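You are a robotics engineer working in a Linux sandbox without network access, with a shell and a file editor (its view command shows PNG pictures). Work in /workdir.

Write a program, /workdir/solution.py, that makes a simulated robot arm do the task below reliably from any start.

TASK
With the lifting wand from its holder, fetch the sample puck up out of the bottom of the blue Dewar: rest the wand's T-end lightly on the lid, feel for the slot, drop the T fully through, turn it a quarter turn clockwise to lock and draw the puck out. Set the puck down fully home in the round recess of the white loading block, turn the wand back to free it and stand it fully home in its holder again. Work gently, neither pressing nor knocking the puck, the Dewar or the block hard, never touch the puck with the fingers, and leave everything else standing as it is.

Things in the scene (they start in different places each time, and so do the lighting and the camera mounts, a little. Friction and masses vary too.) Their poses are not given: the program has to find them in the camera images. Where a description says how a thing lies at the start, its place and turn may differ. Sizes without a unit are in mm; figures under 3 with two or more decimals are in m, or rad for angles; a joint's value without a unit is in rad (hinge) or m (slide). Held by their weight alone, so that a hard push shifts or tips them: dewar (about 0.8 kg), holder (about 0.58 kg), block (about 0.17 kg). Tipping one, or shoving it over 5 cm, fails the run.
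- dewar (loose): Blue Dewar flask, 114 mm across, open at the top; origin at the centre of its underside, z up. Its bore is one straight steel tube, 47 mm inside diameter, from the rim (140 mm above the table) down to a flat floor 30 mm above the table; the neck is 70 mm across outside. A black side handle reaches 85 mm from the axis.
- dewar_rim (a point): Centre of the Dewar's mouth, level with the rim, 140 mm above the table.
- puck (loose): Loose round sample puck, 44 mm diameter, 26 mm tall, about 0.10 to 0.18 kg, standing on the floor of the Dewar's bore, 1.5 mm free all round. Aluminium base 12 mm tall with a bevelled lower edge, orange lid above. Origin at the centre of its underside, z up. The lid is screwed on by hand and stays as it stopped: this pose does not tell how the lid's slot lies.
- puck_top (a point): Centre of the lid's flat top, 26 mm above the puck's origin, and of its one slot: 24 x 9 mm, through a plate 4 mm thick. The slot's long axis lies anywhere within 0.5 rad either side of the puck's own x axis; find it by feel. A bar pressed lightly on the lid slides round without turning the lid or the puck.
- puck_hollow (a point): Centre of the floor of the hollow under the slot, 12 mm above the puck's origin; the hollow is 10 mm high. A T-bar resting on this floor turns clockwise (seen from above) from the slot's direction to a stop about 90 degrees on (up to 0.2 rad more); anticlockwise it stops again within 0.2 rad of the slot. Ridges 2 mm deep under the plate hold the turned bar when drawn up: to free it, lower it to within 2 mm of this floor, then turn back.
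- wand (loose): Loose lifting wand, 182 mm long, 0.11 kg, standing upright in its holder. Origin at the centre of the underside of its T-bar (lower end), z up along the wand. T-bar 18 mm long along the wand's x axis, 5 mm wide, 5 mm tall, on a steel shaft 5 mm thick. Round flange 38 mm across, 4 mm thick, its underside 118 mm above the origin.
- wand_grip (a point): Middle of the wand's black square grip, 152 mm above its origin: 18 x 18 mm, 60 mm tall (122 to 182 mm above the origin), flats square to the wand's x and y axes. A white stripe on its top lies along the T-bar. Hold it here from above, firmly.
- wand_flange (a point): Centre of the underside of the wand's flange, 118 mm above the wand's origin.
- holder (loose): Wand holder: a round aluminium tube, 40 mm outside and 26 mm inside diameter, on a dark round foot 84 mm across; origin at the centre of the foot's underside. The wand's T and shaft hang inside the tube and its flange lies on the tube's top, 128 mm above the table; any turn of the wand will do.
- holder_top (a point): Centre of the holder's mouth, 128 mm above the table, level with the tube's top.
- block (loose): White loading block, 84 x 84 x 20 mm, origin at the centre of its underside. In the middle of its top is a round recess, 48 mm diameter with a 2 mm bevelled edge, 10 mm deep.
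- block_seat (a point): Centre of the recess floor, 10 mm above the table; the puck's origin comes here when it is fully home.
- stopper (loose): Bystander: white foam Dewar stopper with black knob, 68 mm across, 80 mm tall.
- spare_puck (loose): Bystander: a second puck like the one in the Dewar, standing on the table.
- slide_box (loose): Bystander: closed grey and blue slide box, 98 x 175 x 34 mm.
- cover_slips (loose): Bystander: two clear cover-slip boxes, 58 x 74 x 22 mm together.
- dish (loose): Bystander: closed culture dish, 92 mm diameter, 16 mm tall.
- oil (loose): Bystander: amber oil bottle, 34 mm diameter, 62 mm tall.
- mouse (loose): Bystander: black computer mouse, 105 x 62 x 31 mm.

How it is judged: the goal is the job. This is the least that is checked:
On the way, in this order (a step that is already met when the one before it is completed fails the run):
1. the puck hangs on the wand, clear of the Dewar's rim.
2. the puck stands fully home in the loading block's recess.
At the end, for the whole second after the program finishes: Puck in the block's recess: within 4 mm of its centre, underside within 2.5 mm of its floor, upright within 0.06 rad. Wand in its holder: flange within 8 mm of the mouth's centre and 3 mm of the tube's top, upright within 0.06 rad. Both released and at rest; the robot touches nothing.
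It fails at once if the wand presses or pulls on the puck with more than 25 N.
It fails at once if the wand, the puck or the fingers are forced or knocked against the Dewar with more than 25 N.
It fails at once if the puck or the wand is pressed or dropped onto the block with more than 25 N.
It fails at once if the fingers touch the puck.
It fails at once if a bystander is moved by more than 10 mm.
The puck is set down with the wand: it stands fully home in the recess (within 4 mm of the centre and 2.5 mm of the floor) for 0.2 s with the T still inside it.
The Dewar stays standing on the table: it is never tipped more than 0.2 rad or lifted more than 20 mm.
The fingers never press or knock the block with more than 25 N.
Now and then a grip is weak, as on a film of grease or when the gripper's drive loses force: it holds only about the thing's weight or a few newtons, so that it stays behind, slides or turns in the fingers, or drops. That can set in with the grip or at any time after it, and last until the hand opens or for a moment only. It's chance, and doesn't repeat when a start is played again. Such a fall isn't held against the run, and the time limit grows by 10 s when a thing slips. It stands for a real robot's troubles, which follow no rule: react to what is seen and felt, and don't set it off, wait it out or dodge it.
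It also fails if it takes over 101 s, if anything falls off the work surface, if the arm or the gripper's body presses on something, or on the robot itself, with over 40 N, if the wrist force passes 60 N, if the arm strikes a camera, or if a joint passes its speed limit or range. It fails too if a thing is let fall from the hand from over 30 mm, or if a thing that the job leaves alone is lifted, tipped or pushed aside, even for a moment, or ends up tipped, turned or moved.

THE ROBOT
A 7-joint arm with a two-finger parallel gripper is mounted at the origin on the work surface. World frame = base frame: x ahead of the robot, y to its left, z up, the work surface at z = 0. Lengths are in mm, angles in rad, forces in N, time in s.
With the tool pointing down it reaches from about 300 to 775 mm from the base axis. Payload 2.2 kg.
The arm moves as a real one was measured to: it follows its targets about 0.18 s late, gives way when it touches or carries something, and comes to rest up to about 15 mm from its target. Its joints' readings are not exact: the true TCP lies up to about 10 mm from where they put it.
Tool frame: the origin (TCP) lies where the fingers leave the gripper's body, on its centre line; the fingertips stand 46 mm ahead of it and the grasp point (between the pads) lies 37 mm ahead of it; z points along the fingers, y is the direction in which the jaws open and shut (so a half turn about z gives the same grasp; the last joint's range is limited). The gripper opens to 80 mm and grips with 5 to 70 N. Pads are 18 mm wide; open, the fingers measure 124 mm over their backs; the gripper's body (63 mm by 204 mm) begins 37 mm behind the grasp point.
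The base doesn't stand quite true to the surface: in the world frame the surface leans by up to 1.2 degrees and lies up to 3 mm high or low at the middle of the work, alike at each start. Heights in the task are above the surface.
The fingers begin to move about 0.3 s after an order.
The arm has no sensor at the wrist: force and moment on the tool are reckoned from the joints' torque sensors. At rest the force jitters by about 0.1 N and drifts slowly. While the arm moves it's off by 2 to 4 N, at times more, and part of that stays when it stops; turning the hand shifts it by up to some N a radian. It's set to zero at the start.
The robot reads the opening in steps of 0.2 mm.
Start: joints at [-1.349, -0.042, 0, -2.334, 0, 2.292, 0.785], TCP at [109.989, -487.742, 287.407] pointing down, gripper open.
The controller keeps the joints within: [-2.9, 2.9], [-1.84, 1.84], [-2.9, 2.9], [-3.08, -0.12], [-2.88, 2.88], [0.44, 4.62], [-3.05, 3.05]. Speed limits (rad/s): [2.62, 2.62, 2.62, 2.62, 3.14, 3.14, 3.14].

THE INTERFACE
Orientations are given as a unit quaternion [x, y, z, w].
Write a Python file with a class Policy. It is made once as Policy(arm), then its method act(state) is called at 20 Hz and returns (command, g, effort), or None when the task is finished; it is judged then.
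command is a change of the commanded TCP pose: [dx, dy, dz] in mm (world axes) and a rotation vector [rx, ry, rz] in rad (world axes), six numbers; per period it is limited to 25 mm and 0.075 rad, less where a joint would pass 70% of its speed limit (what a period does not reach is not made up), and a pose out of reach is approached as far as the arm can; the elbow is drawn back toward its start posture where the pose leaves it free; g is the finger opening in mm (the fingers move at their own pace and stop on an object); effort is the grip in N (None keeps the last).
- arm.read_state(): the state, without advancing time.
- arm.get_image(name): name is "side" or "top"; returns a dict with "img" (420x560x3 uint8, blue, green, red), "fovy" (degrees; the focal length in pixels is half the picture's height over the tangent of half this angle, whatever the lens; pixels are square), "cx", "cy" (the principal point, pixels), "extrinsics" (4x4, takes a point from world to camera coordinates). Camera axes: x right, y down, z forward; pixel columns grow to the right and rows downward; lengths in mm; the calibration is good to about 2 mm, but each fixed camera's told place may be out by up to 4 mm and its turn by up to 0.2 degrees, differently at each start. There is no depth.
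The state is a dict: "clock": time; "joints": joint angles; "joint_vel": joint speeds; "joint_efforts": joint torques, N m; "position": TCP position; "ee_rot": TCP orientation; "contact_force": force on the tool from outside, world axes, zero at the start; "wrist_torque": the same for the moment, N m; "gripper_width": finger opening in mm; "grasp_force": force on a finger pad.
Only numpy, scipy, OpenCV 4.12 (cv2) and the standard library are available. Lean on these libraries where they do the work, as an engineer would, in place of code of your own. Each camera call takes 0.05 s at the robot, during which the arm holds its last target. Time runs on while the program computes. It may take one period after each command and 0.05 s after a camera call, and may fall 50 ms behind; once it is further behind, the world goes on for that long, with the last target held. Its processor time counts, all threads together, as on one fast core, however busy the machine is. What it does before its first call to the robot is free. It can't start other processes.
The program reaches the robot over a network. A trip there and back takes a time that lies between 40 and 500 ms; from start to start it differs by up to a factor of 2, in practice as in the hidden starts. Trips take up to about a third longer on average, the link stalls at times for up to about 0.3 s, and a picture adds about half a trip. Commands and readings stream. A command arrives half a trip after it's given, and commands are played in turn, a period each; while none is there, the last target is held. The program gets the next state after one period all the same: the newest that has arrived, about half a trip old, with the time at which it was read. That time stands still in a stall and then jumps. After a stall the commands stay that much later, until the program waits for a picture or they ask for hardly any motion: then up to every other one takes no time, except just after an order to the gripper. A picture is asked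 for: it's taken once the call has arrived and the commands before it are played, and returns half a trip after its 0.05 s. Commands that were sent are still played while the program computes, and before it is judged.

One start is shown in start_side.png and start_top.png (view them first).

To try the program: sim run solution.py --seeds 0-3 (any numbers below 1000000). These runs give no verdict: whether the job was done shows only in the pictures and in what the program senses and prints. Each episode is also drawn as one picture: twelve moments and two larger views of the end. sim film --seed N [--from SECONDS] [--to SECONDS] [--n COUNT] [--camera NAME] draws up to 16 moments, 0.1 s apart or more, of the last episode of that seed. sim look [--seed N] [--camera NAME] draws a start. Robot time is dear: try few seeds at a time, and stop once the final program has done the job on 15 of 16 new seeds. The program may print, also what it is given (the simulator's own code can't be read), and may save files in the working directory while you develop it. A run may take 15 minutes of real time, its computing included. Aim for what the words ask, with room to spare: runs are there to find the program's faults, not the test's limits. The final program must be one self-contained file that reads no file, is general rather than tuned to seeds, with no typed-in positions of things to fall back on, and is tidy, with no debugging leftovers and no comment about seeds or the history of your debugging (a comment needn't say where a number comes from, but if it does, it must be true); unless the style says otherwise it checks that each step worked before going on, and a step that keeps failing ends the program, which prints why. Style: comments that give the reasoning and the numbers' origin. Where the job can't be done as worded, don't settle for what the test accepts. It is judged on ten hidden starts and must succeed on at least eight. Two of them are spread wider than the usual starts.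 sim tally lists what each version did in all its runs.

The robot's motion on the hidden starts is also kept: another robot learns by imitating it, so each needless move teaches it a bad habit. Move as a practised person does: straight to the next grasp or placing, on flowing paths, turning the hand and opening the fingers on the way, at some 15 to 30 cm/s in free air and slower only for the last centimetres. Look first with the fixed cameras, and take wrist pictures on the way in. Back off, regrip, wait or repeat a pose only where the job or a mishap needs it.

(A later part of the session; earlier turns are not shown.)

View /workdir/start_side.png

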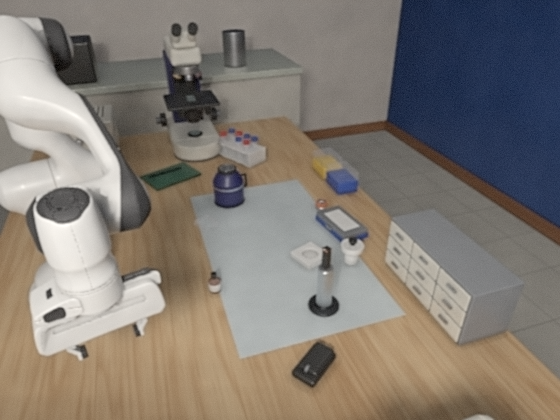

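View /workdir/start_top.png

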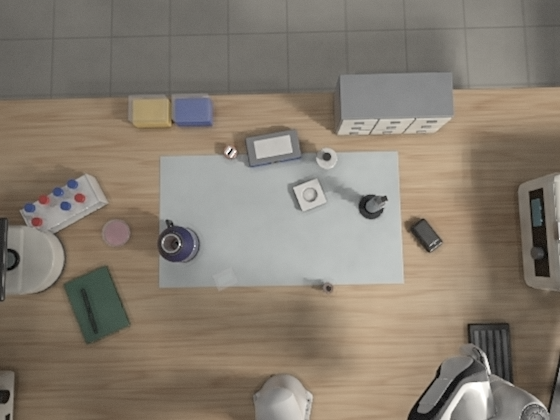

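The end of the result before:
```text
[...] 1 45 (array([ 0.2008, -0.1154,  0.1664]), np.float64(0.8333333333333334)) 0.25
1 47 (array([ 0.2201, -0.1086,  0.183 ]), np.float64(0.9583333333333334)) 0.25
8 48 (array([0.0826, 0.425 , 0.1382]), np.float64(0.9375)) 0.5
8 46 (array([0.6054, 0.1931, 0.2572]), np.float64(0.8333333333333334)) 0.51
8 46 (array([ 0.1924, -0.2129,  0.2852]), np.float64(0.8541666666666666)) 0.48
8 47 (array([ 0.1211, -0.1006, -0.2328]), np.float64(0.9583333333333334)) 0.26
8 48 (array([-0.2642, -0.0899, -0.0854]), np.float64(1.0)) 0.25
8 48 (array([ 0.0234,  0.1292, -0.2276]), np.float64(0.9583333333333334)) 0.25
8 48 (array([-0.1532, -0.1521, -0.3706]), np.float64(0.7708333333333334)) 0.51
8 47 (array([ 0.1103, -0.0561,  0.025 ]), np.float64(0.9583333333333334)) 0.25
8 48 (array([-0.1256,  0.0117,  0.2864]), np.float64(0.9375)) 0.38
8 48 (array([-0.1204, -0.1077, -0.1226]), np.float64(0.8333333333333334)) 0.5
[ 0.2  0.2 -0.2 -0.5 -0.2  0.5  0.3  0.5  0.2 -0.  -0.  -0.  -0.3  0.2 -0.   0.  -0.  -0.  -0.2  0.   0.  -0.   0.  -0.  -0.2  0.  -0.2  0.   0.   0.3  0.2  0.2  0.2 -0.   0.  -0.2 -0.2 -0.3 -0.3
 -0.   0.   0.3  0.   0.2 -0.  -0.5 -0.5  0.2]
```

```bash
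cd /workdir; mkdir -p src; cat > src/1_arm.py <<'E'
"""Fetch the sample puck from the Dewar with the lifting wand and seat it in the block.

Lengths are in mm, angles in rad. Unless said otherwise, poses are in the table's frame:
z = 0 on the work surface and z along its normal.
"""
from collections import deque

import cv2
import numpy as np
from scipy.ndimage import gaussian_filter1d, map_coordinates
from scipy.optimize import least_squares
from scipy.spatial.transform import Rotation
from scipy.special import ndtr

DT = 0.05

# ---------------------------------------------------------------- calibration
TABLE_SLOPE = (0.0072, 0.0046)
TABLE_HEIGHT = -5.5
JOINT_ZERO = np.array([-0.0017, 0.0027, 0.0093, -0.008, 0.0124, 0.0, 0.0])
CAP_X, CAP_Z, CAP_RADIUS, CAP_RISE = 1.6, -72.6, 34.3, 7.8

TABLE = np.eye(4)
TABLE[:3, :3] = Rotation.from_rotvec([TABLE_SLOPE[1], -TABLE_SLOPE[0], 0]).as_matrix()
TABLE[2, 3] = TABLE_HEIGHT
TO_TABLE = np.linalg.inv(TABLE)

LINKS = [(0, 333, 0), (0, 0, -1), (0, 316, 1), (82.5, 0, 1), (-82.5, 384, -1), (0, 0, 1), (88, 0, 1)]
HAND = np.eye(4)
HAND[:3, :3] = Rotation.from_euler("z", -np.pi / 4).as_matrix()
HAND[2, 3] = 173
START_JOINTS = np.array([-1.349, -0.042, 0, -2.334, 0, 2.292, 0.785])
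START_TCP = np.array([109.989, -487.742, 287.407])


def chain(q):
    t, frames = np.eye(4), []
    for (a, d, twist), c, s in zip(LINKS, np.cos(q), np.sin(q)):
        k = 1 - abs(twist)
        t = t @ [[c, -s, 0, a], [s * k, c * k, -twist, -twist * d], [s * twist, c * twist, k, k * d], [0, 0, 0, 1]]
        frames.append(t)
    return np.array(frames + [t @ HAND])


def true_chain(q):
    return TO_TABLE @ chain(q + JOINT_ZERO)


def jacobian(frames, point):
    axes = frames[:7, :3, 2]
    return np.vstack([np.cross(axes, point - frames[:7, :3, 3]).T / 1000, axes.T])


def turn(a, b):
    return Rotation.from_matrix(a[:3, :3] @ b[:3, :3].T).as_rotvec()


def hand_down(yaw):
    c, s = np.cos(yaw), np.sin(yaw)
    return np.array([[c, s, 0], [s, -c, 0], [0, 0, -1]])


def wrap(angle, period=2 * np.pi):
    return (angle + period / 2) % period - period / 2


KQ, KX = np.diag([40.0, 30, 50, 25, 35, 25, 10]), np.diag([400.0, 400, 400, 15, 15, 15])
DQ, DX = np.diag([4.0, 6, 5, 5, 3, 2, 1]), np.diag([37.0, 37, 37, 2, 2, 2])
FRICTION = np.array([0.75, 1.15, 0.8, 0.95, 0.82, 0.56, 0.44])
SLACK = np.array([0.6, 0.8, 0.6, 0.8, 1.2, 1.2, 3]) * 1e-3


def inertia(frames):
    m = np.diag([0.45, 0.45, 0.45, 0.45, 0.15, 0.15, 0.15])
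    hand = frames[7, :3, 3] - 70 * frames[7, :3, 2]
    for kg, link, point in ((5.5, 3, frames[3, :3, 3]), (3.0, 5, frames[5, :3, 3]), (2.0, 7, hand)):
        j = jacobian(frames, point)[:3] * (np.arange(7) < link)
        m = m + kg * j.T @ j
    return m


class Servo:
    def __init__(self):
        self.q = START_JOINTS.copy()
        self.sent = chain(self.q)[7]
        self.sent[:3, 3] = START_TCP
        self.past = deque([self.q] * 10, 10)
        self.trim, self.push, self.speed = np.zeros((3, 7))

    def step(self, joints, pos, rot, point, load, leaning, guided):
        before = self.q
        for first in (True, False):
            f = true_chain(self.q)
            p = f[7, :3, 3] + f[7, :3, :3] @ point
            j = jacobian(f, p)
            inv = np.linalg.pinv(j)
            dq = inv @ np.r_[(pos - p) / 1000, turn(rot, f[7])]
            if first:
                dq -= (np.eye(7) - inv @ j) @ (0.036 * self.q * [0, 0, 1, 0, 1, 0, 0])
            self.q = self.q + dq
        speed = (self.q - before) / DT
        accel, self.speed = np.clip((speed - self.speed) / DT, -4, 4), speed
        self.past.append(self.q)

        miss = (np.array(self.past)[:7] - joints) @ j.T
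        miss = np.clip(0, miss.min(axis=0), miss.max(axis=0))
        if leaning:
            miss[2] = 0
        if guided:
            miss[:2] = 0
        error = inv @ miss
        want = error + 0.25 * speed - leaning * 0.0005 * inv[:, 2]
        self.push += 0.6 * (np.clip(want / SLACK, -1, 1) - self.push)

        jf = jacobian(f, f[7, :3, 3] - 66 * f[7, :3, 2])
        k, d = KQ + jf.T @ KX @ jf, DQ + jf.T @ DX @ jf
        moved = np.linalg.norm(j[:3] @ (self.past[-1] - self.past[0]))
        gain = 1.2 / (1 + (moved / 0.02) ** 2)
        self.trim += gain * DT * np.clip(k @ error, -FRICTION / 2, FRICTION / 2)
        self.trim = np.clip(self.trim, -FRICTION, FRICTION)
        torque = 0.85 * FRICTION * self.push + self.trim + d @ speed + j[2] * (2.5 + load)
        if not leaning:
            torque += inertia(f) @ accel
        goal = chain(self.q + np.linalg.solve(k, torque))[7]

        move = np.r_[goal[:3, 3] - self.sent[:3, 3], turn(goal, self.sent)]
        dq = np.linalg.pinv(jacobian(f, f[7, :3, 3])) @ (move / [1000, 1000, 1000, 1, 1, 1])
        move /= max(1, np.linalg.norm(move[:3]) / 24, np.linalg.norm(move[3:]) / 0.073, np.abs(dq).max() / 0.08)
        self.sent[:3, 3] += move[:3]
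        self.sent[:3, :3] = Rotation.from_rotvec(move[3:]).as_matrix() @ self.sent[:3, :3]
        return move


E
cat > src/2_vision.py <<'E'
class View:
    def __init__(self, shot):
        self.bgr = shot["img"].astype(np.float32)
        self.grey = cv2.cvtColor(self.bgr, cv2.COLOR_BGR2GRAY)
        self.light = 255 * (self.grey / 255) ** 2.2
        self.f = self.grey.shape[0] / 2 / np.tan(np.radians(shot["fovy"]) / 2)
        self.c = np.array([shot["cx"], shot["cy"]])
        self.told = np.asarray(shot["extrinsics"]) @ TABLE
        self.correct(np.zeros(6))

    def correct(self, error):
        r = Rotation.from_rotvec(error[3:]).as_matrix()
        self.r, self.t = r @ self.told[:3, :3], r @ (self.told[:3, 3] - error[:3])
        self.eye = -self.r.T @ self.t
        return self

    def project(self, p):
        x = p @ self.r.T + self.t
        return x[..., :2] / x[..., 2:] * self.f + self.c

    def locate(self, px, z):
        ray = np.insert((px - self.c) / self.f, 2, 1, axis=-1) @ self.r
        return (self.eye + ray * (z - self.eye[2]) / ray[..., 2:])[..., :2]

    def sample(self, img, p):
        u = self.project(p)
        return map_coordinates(img, [u[..., 1], u[..., 0]], order=3, mode="nearest")

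    def plan(self, img, z):
        k = np.array([[self.f, 0, self.c[0]], [0, self.f, self.c[1]], [0, 0, 1]])
        h = k @ np.c_[self.r[:, 1] * CELL, self.r[:, 0] * CELL, self.r @ [*PLAN_CORNER, z] + self.t]
        return cv2.warpPerspective(img, h, PLAN_SIZE[::-1], flags=cv2.INTER_LINEAR | cv2.WARP_INVERSE_MAP, borderMode=cv2.BORDER_REPLICATE)


CELL = 2.5
PLAN_CORNER, PLAN_SIZE = np.array([200.0, -550.0]), (260, 440)
RIM, LID, HOLLOW_FLOOR = 140, 56, 42
BLOCK_TOP, GRIP_TOP = 20, 192


def ring(n):
    a = np.arange(n) * 2 * np.pi / n
    return np.c_[np.cos(a), np.sin(a)]


def shifted(img, d):
    m = np.array([[1, 0, d[1] / CELL], [0, 1, d[0] / CELL]])
    return cv2.warpAffine(img, m, img.shape[::-1], flags=cv2.INTER_LINEAR | cv2.WARP_INVERSE_MAP)


def ring_votes(img, bright, dark, enough):
    return np.mean([np.clip((shifted(img, u * bright) - shifted(img, u * dark)) / enough, -1, 1) for u in ring(16)], axis=0)


def dewar_map(top, side):
    log = np.log(top.grey + 10)
    soft = cv2.GaussianBlur(side.bgr, (0, 0), 1.5) + 10
    blue = np.clip(np.log(soft[..., 0] / soft[..., 1]) / 0.3, 0, 1)
    rim = top.plan(log, RIM)
    return np.mean([ring_votes(rim, 26, 34, 0.2), ring_votes(rim, 26, 20, 0.15), ring_votes(top.plan(log, 70), 63, 51, 0.2),
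                    (side.plan(blue, 25) + side.plan(blue, 80)) / 2], axis=0)


def holder_map(top, side):
    log, post = np.log(side.grey + 10), 0
    for z in (150, 165, 180):
        g = side.plan(log, z)
        post += np.clip((np.minimum(shifted(g, (18, 0)), shifted(g, (-18, 0))) - g) / 0.3, 0, 1) / 3
    foot = ring_votes(top.plan(np.log(top.grey + 10), 5), 46, 38, 0.25)
    return (2 * foot + cv2.dilate(post, np.ones((5, 5), np.uint8))) / 3


def block_maps(top):
    face = top.plan(np.log(top.grey + 10), BLOCK_TOP)
    gx, gy = (cv2.Sobel(face, cv2.CV_32F, *order) / (8 * CELL * 0.012) for order in ((0, 1), (1, 0)))

    def edge(u):
        c, s = map(float, u)
        return np.minimum(np.abs(gx * c + gy * s), 1) - np.minimum(np.abs(gx * s - gy * c), 1)

    recess = np.mean([shifted(cv2.blur(edge(u), (3, 3)), u * 25) for u in ring(16)], axis=0)
    pairs = []
    for u in ring(32)[:16]:
        e, v = edge(u), np.array([-u[1], u[0]])
        line = np.mean([shifted(e, v * s) for s in (-32, -16, 0, 16, 32)], axis=0)
        pairs.append(shifted(line, u * 42) + shifted(line, -u * 42))
    square = (np.array(pairs[:8]) + pairs[8:]) / 4
    return (recess + square.max(axis=0)) / 2, square.argmax(axis=0) * np.pi / 16


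def best_cell(score, taken=()):
    score = score.copy()
    for xy in taken:
        i, j = np.rint((xy - PLAN_CORNER) / CELL).astype(int)
        cv2.circle(score, (j, i), int(80 / CELL), -1, -1)
    cell = np.unravel_index(score.argmax(), score.shape)
    return PLAN_CORNER + np.array(cell) * CELL, cell, score[cell]


def edge_offsets(view, pts, normals, reach, ridge=False):
    s = np.arange(-reach - 5, reach + 5.01, 0.25)
    profile = view.sample(view.light, pts[:, None] + s[:, None] * normals[:, None])
    response = gaussian_filter1d(profile, 4, axis=1, order=1 + ridge)[:, 20:-20] * (-1 if ridge else 1)
    k = response.argmax(axis=1)
    return s[20:-20][k], np.maximum(response.max(axis=1), 0) * (k > 0) * (k < response.shape[1] - 1)


def robust_fit(a, b, strength):
    w = np.sqrt(np.minimum(strength / (np.percentile(strength, 60) + 1e-6), 1))
    x = np.linalg.lstsq(a * w[:, None], b * w, rcond=None)[0]
    x = least_squares(lambda x: w * (a @ x - b), x, lambda x: w[:, None] * a, loss="cauchy", f_scale=0.5).x
    return x, np.mean((np.abs(a @ x - b) < 1.2) & (w > 0.3))


def fit_outline(view, pts, normals, reach, ridge=False):
    x = np.zeros(3)
    for r in (reach, 3):
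        off, strength = edge_offsets(view, pts + [*x[:2], 0] + x[2] * normals, normals, r, ridge)
        step, share = robust_fit(np.c_[normals[:, :2], np.ones(len(pts))], off, strength)
        x += step
    return x[:2], share


RADIAL = np.c_[ring(60), np.zeros(60)]


def fit_rim(top, xy):
    shift, share = fit_outline(top, [*xy, RIM] + 25.6 * RADIAL, RADIAL, 5, ridge=True)
    return xy + shift, share


def fit_foot(top, xy):
    pts = [*xy, 0] + 42 * RADIAL
    pts[:, 2] = np.where(RADIAL[:, :2] @ (top.eye[:2] - xy) > 0, 0, 8)
    shift, share = fit_outline(top, pts, RADIAL, 5)
    return xy + shift, share


def fit_block(top, xy, yaw):
    along, half = np.tile(np.linspace(-34, 34, 15), 4), 42
    for reach in (6, 3):
        a = yaw + np.repeat(np.arange(4), 15) * np.pi / 2
        u = np.c_[np.cos(a), np.sin(a), 0 * a]
        pts = [*xy, BLOCK_TOP] + half * u + along[:, None] * np.cross([0, 0, 1], u)
        off, strength = edge_offsets(top, pts, -u, reach)
        x, share = robust_fit(np.c_[u[:, :2], -along, np.ones(60)], -off, strength)
        xy, yaw, half = xy + x[:2], yaw + x[2], half + x[3]
    return xy, share


def sight_cap(top, joints):
    f = true_chain(np.r_[joints[:6], 0])[6]
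    local = [CAP_X, 0, CAP_Z] + CAP_RADIUS * RADIAL + np.outer(RADIAL[:, 0], [0, 0, CAP_RISE])
    pts = local @ f[:3, :3].T + f[:3, 3]
    shift, share = fit_outline(top, pts, RADIAL @ f[:3, :3].T, 10)
    centre = pts.mean(axis=0)
    return centre, top.project(centre + [*shift, 0]), share


def patch(view, xy, z, radius):
    n = int(radius * view.f / (view.eye[2] - z)) + 2
    px = (np.mgrid[-n:n + 1, -n:n + 1].reshape(2, -1).T + np.rint(view.project(np.r_[xy, z]))).astype(int)
    p = view.locate(px, z) - xy
    keep = np.linalg.norm(p, axis=1) < radius
    return p[keep], view.grey[px[keep, 1], px[keep, 0]].astype(float)


def band(x, half):
    return ndtr((half - x) / 1.6) - ndtr((-half - x) / 1.6)


def in_frames(p, poses):
    d, c, s = p - poses[:, None, :2], np.cos(poses[:, 2:]), np.sin(poses[:, 2:])
    return d[..., 0] * c + d[..., 1] * s, d[..., 1] * c - d[..., 0] * s


def regress(basis, y):
    bt = np.swapaxes(basis, 1, 2)
    k = np.linalg.solve(bt @ basis + 1e-3 * np.eye(basis.shape[2]), (bt @ y)[..., None])
    return k[..., 0], (((basis @ k)[..., 0] - y) ** 2).mean(axis=1)


POSES = np.mgrid[-1:2, -1:2, -30:30].reshape(3, -1).T * [1, 1, np.pi / 60]


def wand_yaw(top, xy):
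    p, y = patch(top, xy, GRIP_TOP, 17)
    y = np.log(y + 10)
    poses = POSES * [0.7, 0.7, 1]
    a, b = in_frames(p, poses)
    face = body = band(a, 8.5) * band(b, 8.5)
    for depth in (20, 40, 58):
        a2, b2 = in_frames(p - (top.eye[:2] - xy) * depth / (top.eye[2] - GRIP_TOP), poses)
        body = np.maximum(body, band(a2, 8.5) * band(b2, 8.5))
    stripe = band(b, 1.5)
    parts = np.stack([face, body - face, stripe * band(a, 8), stripe * band(a - 7.5, 2), stripe * band(a + 7.5, 2)], -1)
    bearing = np.arctan2(p[:, 1], p[:, 0])[:, None] / (2 * np.pi) * 7
    around = np.maximum(0, 1 - np.abs(wrap(bearing - np.arange(7), 7)))
    k, misfit = regress(np.concatenate([parts, (1 - body)[..., None] * around], -1), y - y.mean())
    misfit *= 1 + 0.5 * (k[:, 3] + k[:, 4] < 0)
    return poses[misfit.argmin(), 2]


def slot_yaw(top, xy):
    p, y = patch(top, xy, LID, 17)
    at_rim = p + (top.eye[:2] - xy - p) * (RIM - LID) / (top.eye[2] - LID)
    seen = np.linalg.norm(at_rim, axis=1) < 21.5
    if seen.sum() < 15:
        return None
    p, y = p[seen], np.log(y[seen] + 10)
    a, b = in_frames(p, POSES)
    slot = band(a, 11.5) * band(b, 4)
    shade = np.broadcast_to((p ** 2).sum(axis=1) / 300, slot.shape)
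    k, misfit = regress(np.stack([slot, np.ones_like(slot), shade], -1), y - y.mean())
    misfit[k[:, 0] > 0] = np.inf
    return POSES[misfit.argmin(), 2] if misfit.min() < 0.6 * y.var() else None


class Failure(Exception):
    pass


class Scene:
    def __init__(self, top, side):
        self.top, self.side = top, side
        xy, _, a = best_cell(dewar_map(top, side))
        dewar, sa = fit_rim(top, xy)
        xy, _, b = best_cell(holder_map(top, side), [dewar])
        holder, sb = fit_foot(top, xy)
        score, yaws = block_maps(top)
        xy, cell, c = best_cell(score, [dewar, holder])
        block, sc = fit_block(top, xy, yaws[cell])
        self.quality = np.array([a, b, c, sa, sb, sc])
        self.wand_yaw, self.slot_yaw = wand_yaw(top, holder), slot_yaw(top, dewar)
        self.marks = {name: (top.project(np.r_[xy, z]), z) for name, xy, z in (("dewar", dewar, RIM), ("holder", holder, 4), ("block", block, BLOCK_TOP))}
        self.caps, self.error = [], np.zeros(6)

    def place(self, name):
        return self.top.locate(*self.marks[name])

    def tie(self, top, joints):
        point, px, share = sight_cap(top.correct(self.error), joints)
        if share < 0.5:
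            return
        self.caps.append((point, px))
        points, pxs = map(np.array, zip(*self.caps))
        spread = np.array([1.6, 1.6, 1.6, 0.0015, 0.0015, 0.0018])

        def residuals(x):
            return np.r_[(self.top.correct(x * spread).project(points) - pxs).ravel() / 0.2, x]

        self.error = least_squares(residuals, self.error / spread).x * spread
        self.top.correct(self.error)


E
cat > src/3_job.py <<'E'
CRUISE = 280.0
TURN_RATE = 1.35
REACH = 190.0


def ease(seconds, ramp=0.45):
    n = max(round(ramp / DT), 2)
    speed = np.convolve(np.ones(max(round(seconds / DT), n // 2)), np.hanning(n + 2)[1:-1])
    return np.cumsum(speed) / speed.sum()


def delayed(progress, start, length):
    return np.interp(np.arange(length) - start, np.arange(len(progress)), progress, left=0)


class Policy:
    def __init__(self, arm):
        self.arm, self.servo = arm, Servo()
        self.point = np.array([0, 0, REACH])
        hand = true_chain(START_JOINTS)[7]
        self.aim = np.r_[hand[:3, 3] + hand[:3, :3] @ self.point, np.arctan2(hand[1, 0], hand[0, 0])]
        self.opening, self.effort = 80.0, 60.0
        self.load, self.leaning, self.guided = 0.0, False, False
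        self.track = deque(maxlen=40)
        self.steps = self.job()

    def act(self, state):
        self.sense(state)
        try:
            next(self.steps)
        except StopIteration:
            return None
        except Failure as why:
            print("Stopped:", why)
            return None
        move = self.servo.step(self.state["joints"], self.aim[:3], hand_down(self.aim[3]), self.point, self.load, self.leaning, self.guided)
        return move, self.opening, self.effort

    def sense(self, state):
        self.state = state
        hand = true_chain(state["joints"])[7]
        yaw = self.aim[3] + wrap(np.arctan2(hand[1, 0], hand[0, 0]) - self.aim[3])
        self.hand = hand
        self.tip = np.r_[hand[:3, 3] + hand[:3, :3] @ self.point, yaw]
        if not self.track or state["clock"] > self.track[-1][0]:
            self.track.append((state["clock"], self.tip))

    def drift(self, seconds):
        t, tips = zip(*self.track)
        return self.tip - tips[max(np.searchsorted(t, t[-1] - seconds + 0.01) - 1, 0)]

    def picture(self, name):
        view = View(self.arm.get_image(name))
        self.sense(self.arm.read_state())
        return view

    def tie_camera(self):
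        self.scene.tie(self.picture("top"), self.state["joints"])

    def note(self, what):
        pass

    def wait(self, seconds):
        for _ in range(round(seconds / DT)):
            yield

    def glide(self, goal, speed=CRUISE, ramp=0.45):
        start, span = self.aim, np.asarray(goal) - self.aim
        for u in ease(max(np.linalg.norm(span[:3]) / speed, abs(span[3]) / TURN_RATE), ramp):
            self.aim = start + u * span
            yield

    def arc(self, goal, leave, enter, rise_speed=CRUISE):
        start, span = self.aim, np.asarray(goal) - self.aim
        peak = max(max(leave, enter) + 22, start[2])
        up = ease((peak - start[2]) / rise_speed)
        across = ease(max(np.linalg.norm(span[:2]) / CRUISE, abs(span[3]) / TURN_RATE), 0.6)
        down = ease((peak - goal[2]) / 220)
        t_across = 0 if start[2] >= leave else np.searchsorted(start[2] + up * (peak - start[2]), leave)
        t_down = t_across + len(across) - np.searchsorted(down * (peak - goal[2]), peak - enter)
        n = max(t_down + len(down), t_across + len(across))
        u = delayed(across, t_across, n)
        path = start + np.outer(u, span)
        path[:, 2] = start[2] + delayed(up, 0, n) * (peak - start[2]) - delayed(down, t_down, n) * (peak - goal[2])
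        radius = np.linalg.norm(path[:, :2], axis=1)
        bow = max(min(350, radius[0], radius[-1]) - radius.min(), 0)
        path[:, :2] *= (1 + bow * np.sin(np.pi * u) / radius)[:, None]
        for self.aim in path:
            yield

    def lean(self, lead=5.0, speed=25.0):
        self.leaning = True
        self.aim = self.aim.copy()
        self.aim[2] = max(self.aim[2] - speed * DT, min(self.tip[2] - lead, self.aim[2] + 1))

    def lower(self, stop_at=-np.inf, lead=5.0):
        for tick in range(200):
            self.lean(lead)
            yield
            if self.tip[2] < stop_at or (tick > 9 and abs(self.drift(0.2)[2]) < 0.3 and self.tip[2] - self.aim[2] > lead - 0.5):
                return

    def twist(self, angle, rate=TURN_RATE, lead=3.0):
        start = self.aim[3]
        for u in ease(abs(angle) / rate, 0.3):
            self.lean(lead)
            self.aim[3] = start + u * angle
            yield
        for _ in range(10):
            if abs(self.tip[3] - self.aim[3]) < 0.04:
                break
            self.lean(lead)
            yield

    def settle(self, tol=1.0, limit=1.0):
        for _ in range(round(limit / DT)):
            if np.linalg.norm((self.tip - self.aim)[:2]) < tol and abs(self.tip[2] - self.aim[2]) < 2.5:
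                return
            yield

    def wrist(self, xy, yaw):
        return np.arctan2(xy[1], xy[0]) + np.pi / 4 - yaw

    def take_wand(self):
        scene = self.scene
        holder, dewar = scene.place("holder"), scene.place("dewar")
        slot = scene.slot_yaw if scene.slot_yaw is not None else 0.0
        options = []
        for quarter in range(-4, 5):
            grasp = scene.wand_yaw + quarter * np.pi / 2
            for half in range(-3, 4):
                entry = slot + 0.4 + quarter * np.pi / 2 + half * np.pi
                a, b = self.wrist(holder, grasp), self.wrist(dewar, entry)
                if abs(a) < 2.6 and -2.5 < b < 0.3:
                    options.append((abs(a - START_JOINTS[6]) + abs(entry - grasp), grasp, entry))
        _, grasp, self.entry = min(options)
        self.opening = 50.0
        self.note("to wand")
        yield from self.arc([*holder, 40, grasp], 0, 62)
        yield from self.wait(0.1)
        self.tie_camera()
        self.note("down")
        self.opening = 34.0
        yield from self.glide([*scene.place("holder"), 10, grasp], 80)
        yield from self.settle()
        self.note("close")
        self.opening = 0.0
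        self.guided = True
        for _ in range(40):
            yield
            if self.state["grasp_force"] > 0.6 * self.effort:
                break
        yield from self.wait(0.1)
        self.home = self.tip.copy()
        self.load, self.guided = 1.1, False
        self.note("gripped")

    def return_wand(self, yaw, leave):
        xy = self.scene.place("holder")
        yield from self.arc([*xy, 145, yaw], leave, 150)
        yield from self.settle()
        self.note("over holder")
        yield from self.glide([*xy, 17, yaw], 150)
        yield from self.lower()
        self.note("home")
        self.aim[2], self.leaning, self.load = self.tip[2], False, 0.0
        self.opening = 50.0
        for _ in range(30):
            yield
            if self.state["gripper_width"] > 26:
                break
        yield from self.glide(self.aim + [0, 0, 80, 0])
        yield from self.wait(0.3)

    def job(self):
        self.scene = scene = Scene(self.picture("top"), self.picture("side"))
        yield from self.take_wand()
        yield from self.arc([*scene.place("dewar"), LID + 50, self.entry], 136, 152)
        yield from self.wait(0.1)
        self.tie_camera()
        self.note("in bore")
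        centre = scene.place("dewar")
        yield from self.glide([*centre, LID + 7, self.entry], 120)
        yield from self.lower()
        self.note("on lid")
        lid = self.tip[2]
        for tick in range(100):
            if self.tip[2] < min(lid - 1.2, LID - 3):
                break
            self.lean()
            self.aim[3] -= 0.6 * DT
            yield
        self.note("dropped")
        yield from self.lower()
        self.note("floor")
        yield from self.twist(-(np.pi / 2 + 0.35))
        self.note("locked")
        self.leaning, self.load = False, 2.5
        block = scene.place("block")
        yaw = self.aim[3] + np.clip(0, self.wrist(block, self.aim[3]) - 2.6, self.wrist(block, self.aim[3]) + 0.3)
        yield from self.arc([*block, 75, yaw], 165, 165, 130)
        yield from self.wait(0.1)
        self.tie_camera()
        self.note("over block")
        yield from self.glide([*scene.place("block"), 42, yaw], 100)
        yield from self.lower()
        self.load = 1.1
        self.note("seated")
        yield from self.twist(np.pi / 2 + 0.1)
        self.note("unlocked")
        self.leaning = False
        yield from self.glide(self.aim + [0, 0, 25, 0], 40)
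        self.note("free")
        yield from self.return_wand(self.home[3], 150)
E
cat > src/dev.py <<'E'


import pickle, time, traceback
Base = Policy
class Policy(Base):
    EXTRA = ()
    def __init__(self, arm):
        self.log, self.shots, self.notes = [], [], []
        outer = self
        class Arm:
            def read_state(s): return arm.read_state()
            def get_image(s, n):
                im = arm.get_image(n); outer.shots.append((n, im, arm.read_state(), outer.notes[-1][1] if outer.notes else '')); return im
        super().__init__(Arm())
    def note(self, what):
        self.notes.append((self.state['clock'], what))
        print('%5.1f %-12s tip-aim %s z %.1f w %.1f gf %.0f' % (self.state['clock'], what, np.round(self.tip - self.aim, 2), self.tip[2], self.state['gripper_width'], self.state['grasp_force']))
        if what in self.EXTRA: self.picture('side')
    def act(self, st):
        try: r = super().act(st)
        except Exception: traceback.print_exc(); r = None
        self.log.append(dict(st=st, aim=self.aim.copy(), tip=self.tip, trim=self.servo.trim.copy(), q=self.servo.q, sent=self.servo.sent.copy(), point=self.point.copy(), load=self.load))
        if r is None:
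            self.arm.get_image('top'); self.arm.get_image('side')
            key = '%.3f' % self.shots[0][1]['extrinsics'][2, 3]
            s = getattr(self, 'scene', None)
            if s: print('scene', [np.round(s.place(n), 1) for n in s.marks], np.round(s.quality, 2), s.wand_yaw, s.slot_yaw, np.round(s.error, 4))
            print('KEY', key)
            pickle.dump((self.log, self.shots, self.notes), open('logs/run_%s.pkl' % key, 'wb'))
        return r
E
cat > src/cal.py <<'E'
Dev = Policy
class Policy(Dev):
    def job(self):
        self.scene = scene = Scene(self.picture("top"), self.picture("side"))
        yield from self.take_wand()
        first = True
        for xy in ((430, -300), (640, -200), (620, 300)):
            b = np.arctan2(xy[1], xy[0])
            for q7 in ((-2.2, -.65, .9) if xy[0] != 640 else (.9, -.65, -2.2)):
                g = [*xy, 160, b + np.pi / 4 - q7]
                yield from (self.arc(g, 136, 150) if first else self.glide(g)); first = False
                yield from self.wait(.5)
                self.note('cal'); self.picture('top'); self.picture('side')
        yield from self.return_wand(self.home[3], 150)
E
cat > go.sh <<'E'
#!/bin/bash
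# usage: go.sh seeds [extra source]
cd /workdir; cat src/1_arm.py src/2_vision.py src/3_job.py > solution.py; cat solution.py src/dev.py $2 > dev_run.py
sim run dev_run.py --seeds $1 > last.txt
python3 - <<'P'
import re,os
t=open('/workdir/last.txt').read();print(t)
for m in re.finditer(r'seed (\d+): (?:(?!seed \d+: ).)*?KEY (\S+)',t,re.S): os.rename('logs/run_%s.pkl'%m[2],'logs/r%s.pkl'%m[1])
P
E
chmod +x go.sh; cat src/[123]*.py > solution.py; cat > t5.py <<'E'
from solution import *
import pickle,glob,time
np.set_printoptions(precision=2,suppress=True,linewidth=200)
for i,f in enumerate(sorted(glob.glob('data/s0*'))):
    d=pickle.load(open(f,'rb'));t=time.process_time();s=Scene(View(d['top'][0]),View(d['side'][0]));t=time.process_time()-t
    print(i,'%.2f'%t,*[s.place(n) for n in s.marks],s.quality,round(s.wand_yaw,2),s.slot_yaw and round(s.slot_yaw,2))
E
OMP_NUM_THREADS=1 python3 t5.py
```

```text
0 0.35 [ 525.51 -305.77] [601.03 247.65] [505.8   84.95] [0.96 0.92 0.64 1.   0.83 1.  ] -0.21 -0.37
1 0.34 [459.72 147.97] [ 475.24 -256.26] [609.78 133.43] [0.87 1.   0.58 1.   0.85 0.95] -0.37 0.26
2 0.32 [519.01 -92.59] [481.04 306.96] [ 507.16 -255.54] [0.86 0.95 0.56 1.   0.8  1.  ] -0.47 -0.05
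3 0.34 [552.32 273.66] [ 682.07 -225.51] [448.74  56.29] [0.92 0.95 0.72 1.   0.87 0.78] 0.26 0.21
4 0.33 [713.74 -17.26] [504.69 328.92] [ 689.74 -165.05] [0.85 0.93 0.7  0.98 0.85 1.  ] 0.21 0.21
5 0.29 [ 527.75 -237.4 ] [622.08   2.09] [519.77 163.33] [0.85 1.   0.58 0.98 0.93 0.95] -0.68 -0.63
6 0.30 [ 571.39 -204.76] [598.89   4.87] [583.71 389.16] [0.91 1.   0.55 1.   0.93 0.75] -0.52 -0.21
7 0.32 [ 607.67 -226.39] [500.2 226.8] [612.68  -9.37] [0.86 0.98 0.6  1.   0.88 0.98] -0.05 0.16
8 0.33 [439.25  16.9 ] [ 449.18 -319.48] [582.68 152.77] [0.85 0.96 0.59 0.97 0.78 0.97] -0.52 0.26
9 0.32 [ 554.93 -258.19] [594.06 327.97] [ 654.58 -135.79] [0.86 0.92 0.47 1.   0.77 0.98] -1.41 0.63
10 0.34 [ 580.45 -282.28] [526.02 354.51] [576.13 -32.49] [0.82 0.94 0.55 1.   0.8  1.  ] -0.73 -0.79
11 0.33 [ 439.59 -115.11] [ 581.4  -346.23] [419.2 189.3] [0.84 0.99 0.72 1.   0.82 0.8 ] -0.79 -0.63
12 0.31 [ 631.79 -209.08] [614.67 359.1 ] [485.71 148.01] [0.89 0.92 0.68 0.97 0.78 0.98] 0.21 -0.26
13 0.32 [ 471.57 -249.68] [603.43 191.18] [696.55  60.85] [0.88 1.   0.62 1.   0.82 1.  ] -0.16 -0.89
14 0.32 [662.59 270.42] [ 577.7  -175.32] [634.89  96.93] [0.9  1.   0.61 0.98 0.97 0.98] 0.37 1.1
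15 0.32 [652.9  153.39] [ 430.9  -182.26] [474.97 184.78] [0.89 1.   0.6  1.   0.95 0.98] 0.37 -1.31
16 0.32 [ 396.58 -318.74] [543.51 255.19] [628.84  98.38] [0.89 0.98 0.63 1.   0.85 0.98] -1.36 -0.58
17 0.30 [490.38 -89.26] [ 568.35 -357.68] [451.64 231.51] [0.91 0.91 0.65 1.   0.83 0.93] 0.05 -0.05
18 0.30 [653.38  75.87] [ 555.32 -309.84] [603.85 331.19] [0.94 0.96 0.67 1.   0.83 0.85] 0.16 -0.26
19 0.31 [409.86 307.7 ] [ 530.53 -346.92] [548.85  91.95] [0.9  0.93 0.69 1.   0.82 0.93] 1.47 -0.79
20 0.30 [465.17  -0.32] [ 589.47 -325.08] [494.74 330.53] [0.89 0.9  0.65 1.   0.82 0.75] 0.68 -0.1
21 0.34 [ 559.77 -156.45] [563.22  46.63] [598.34 195.07] [0.89 1.   0.55 1.   0.9  0.9 ] -0.21 -1.41
22 0.34 [ 480.54 -269.91] [470.24 -76.46] [573.98 374.88] [0.81 1.   0.67 1.   0.95 0.92] 0.0 -0.26
23 0.32 [683.56  29.63] [471.11 339.44] [ 637.98 -268.62] [0.91 0.89 0.55 1.   0.85 0.97] -0.16 -0.42
```

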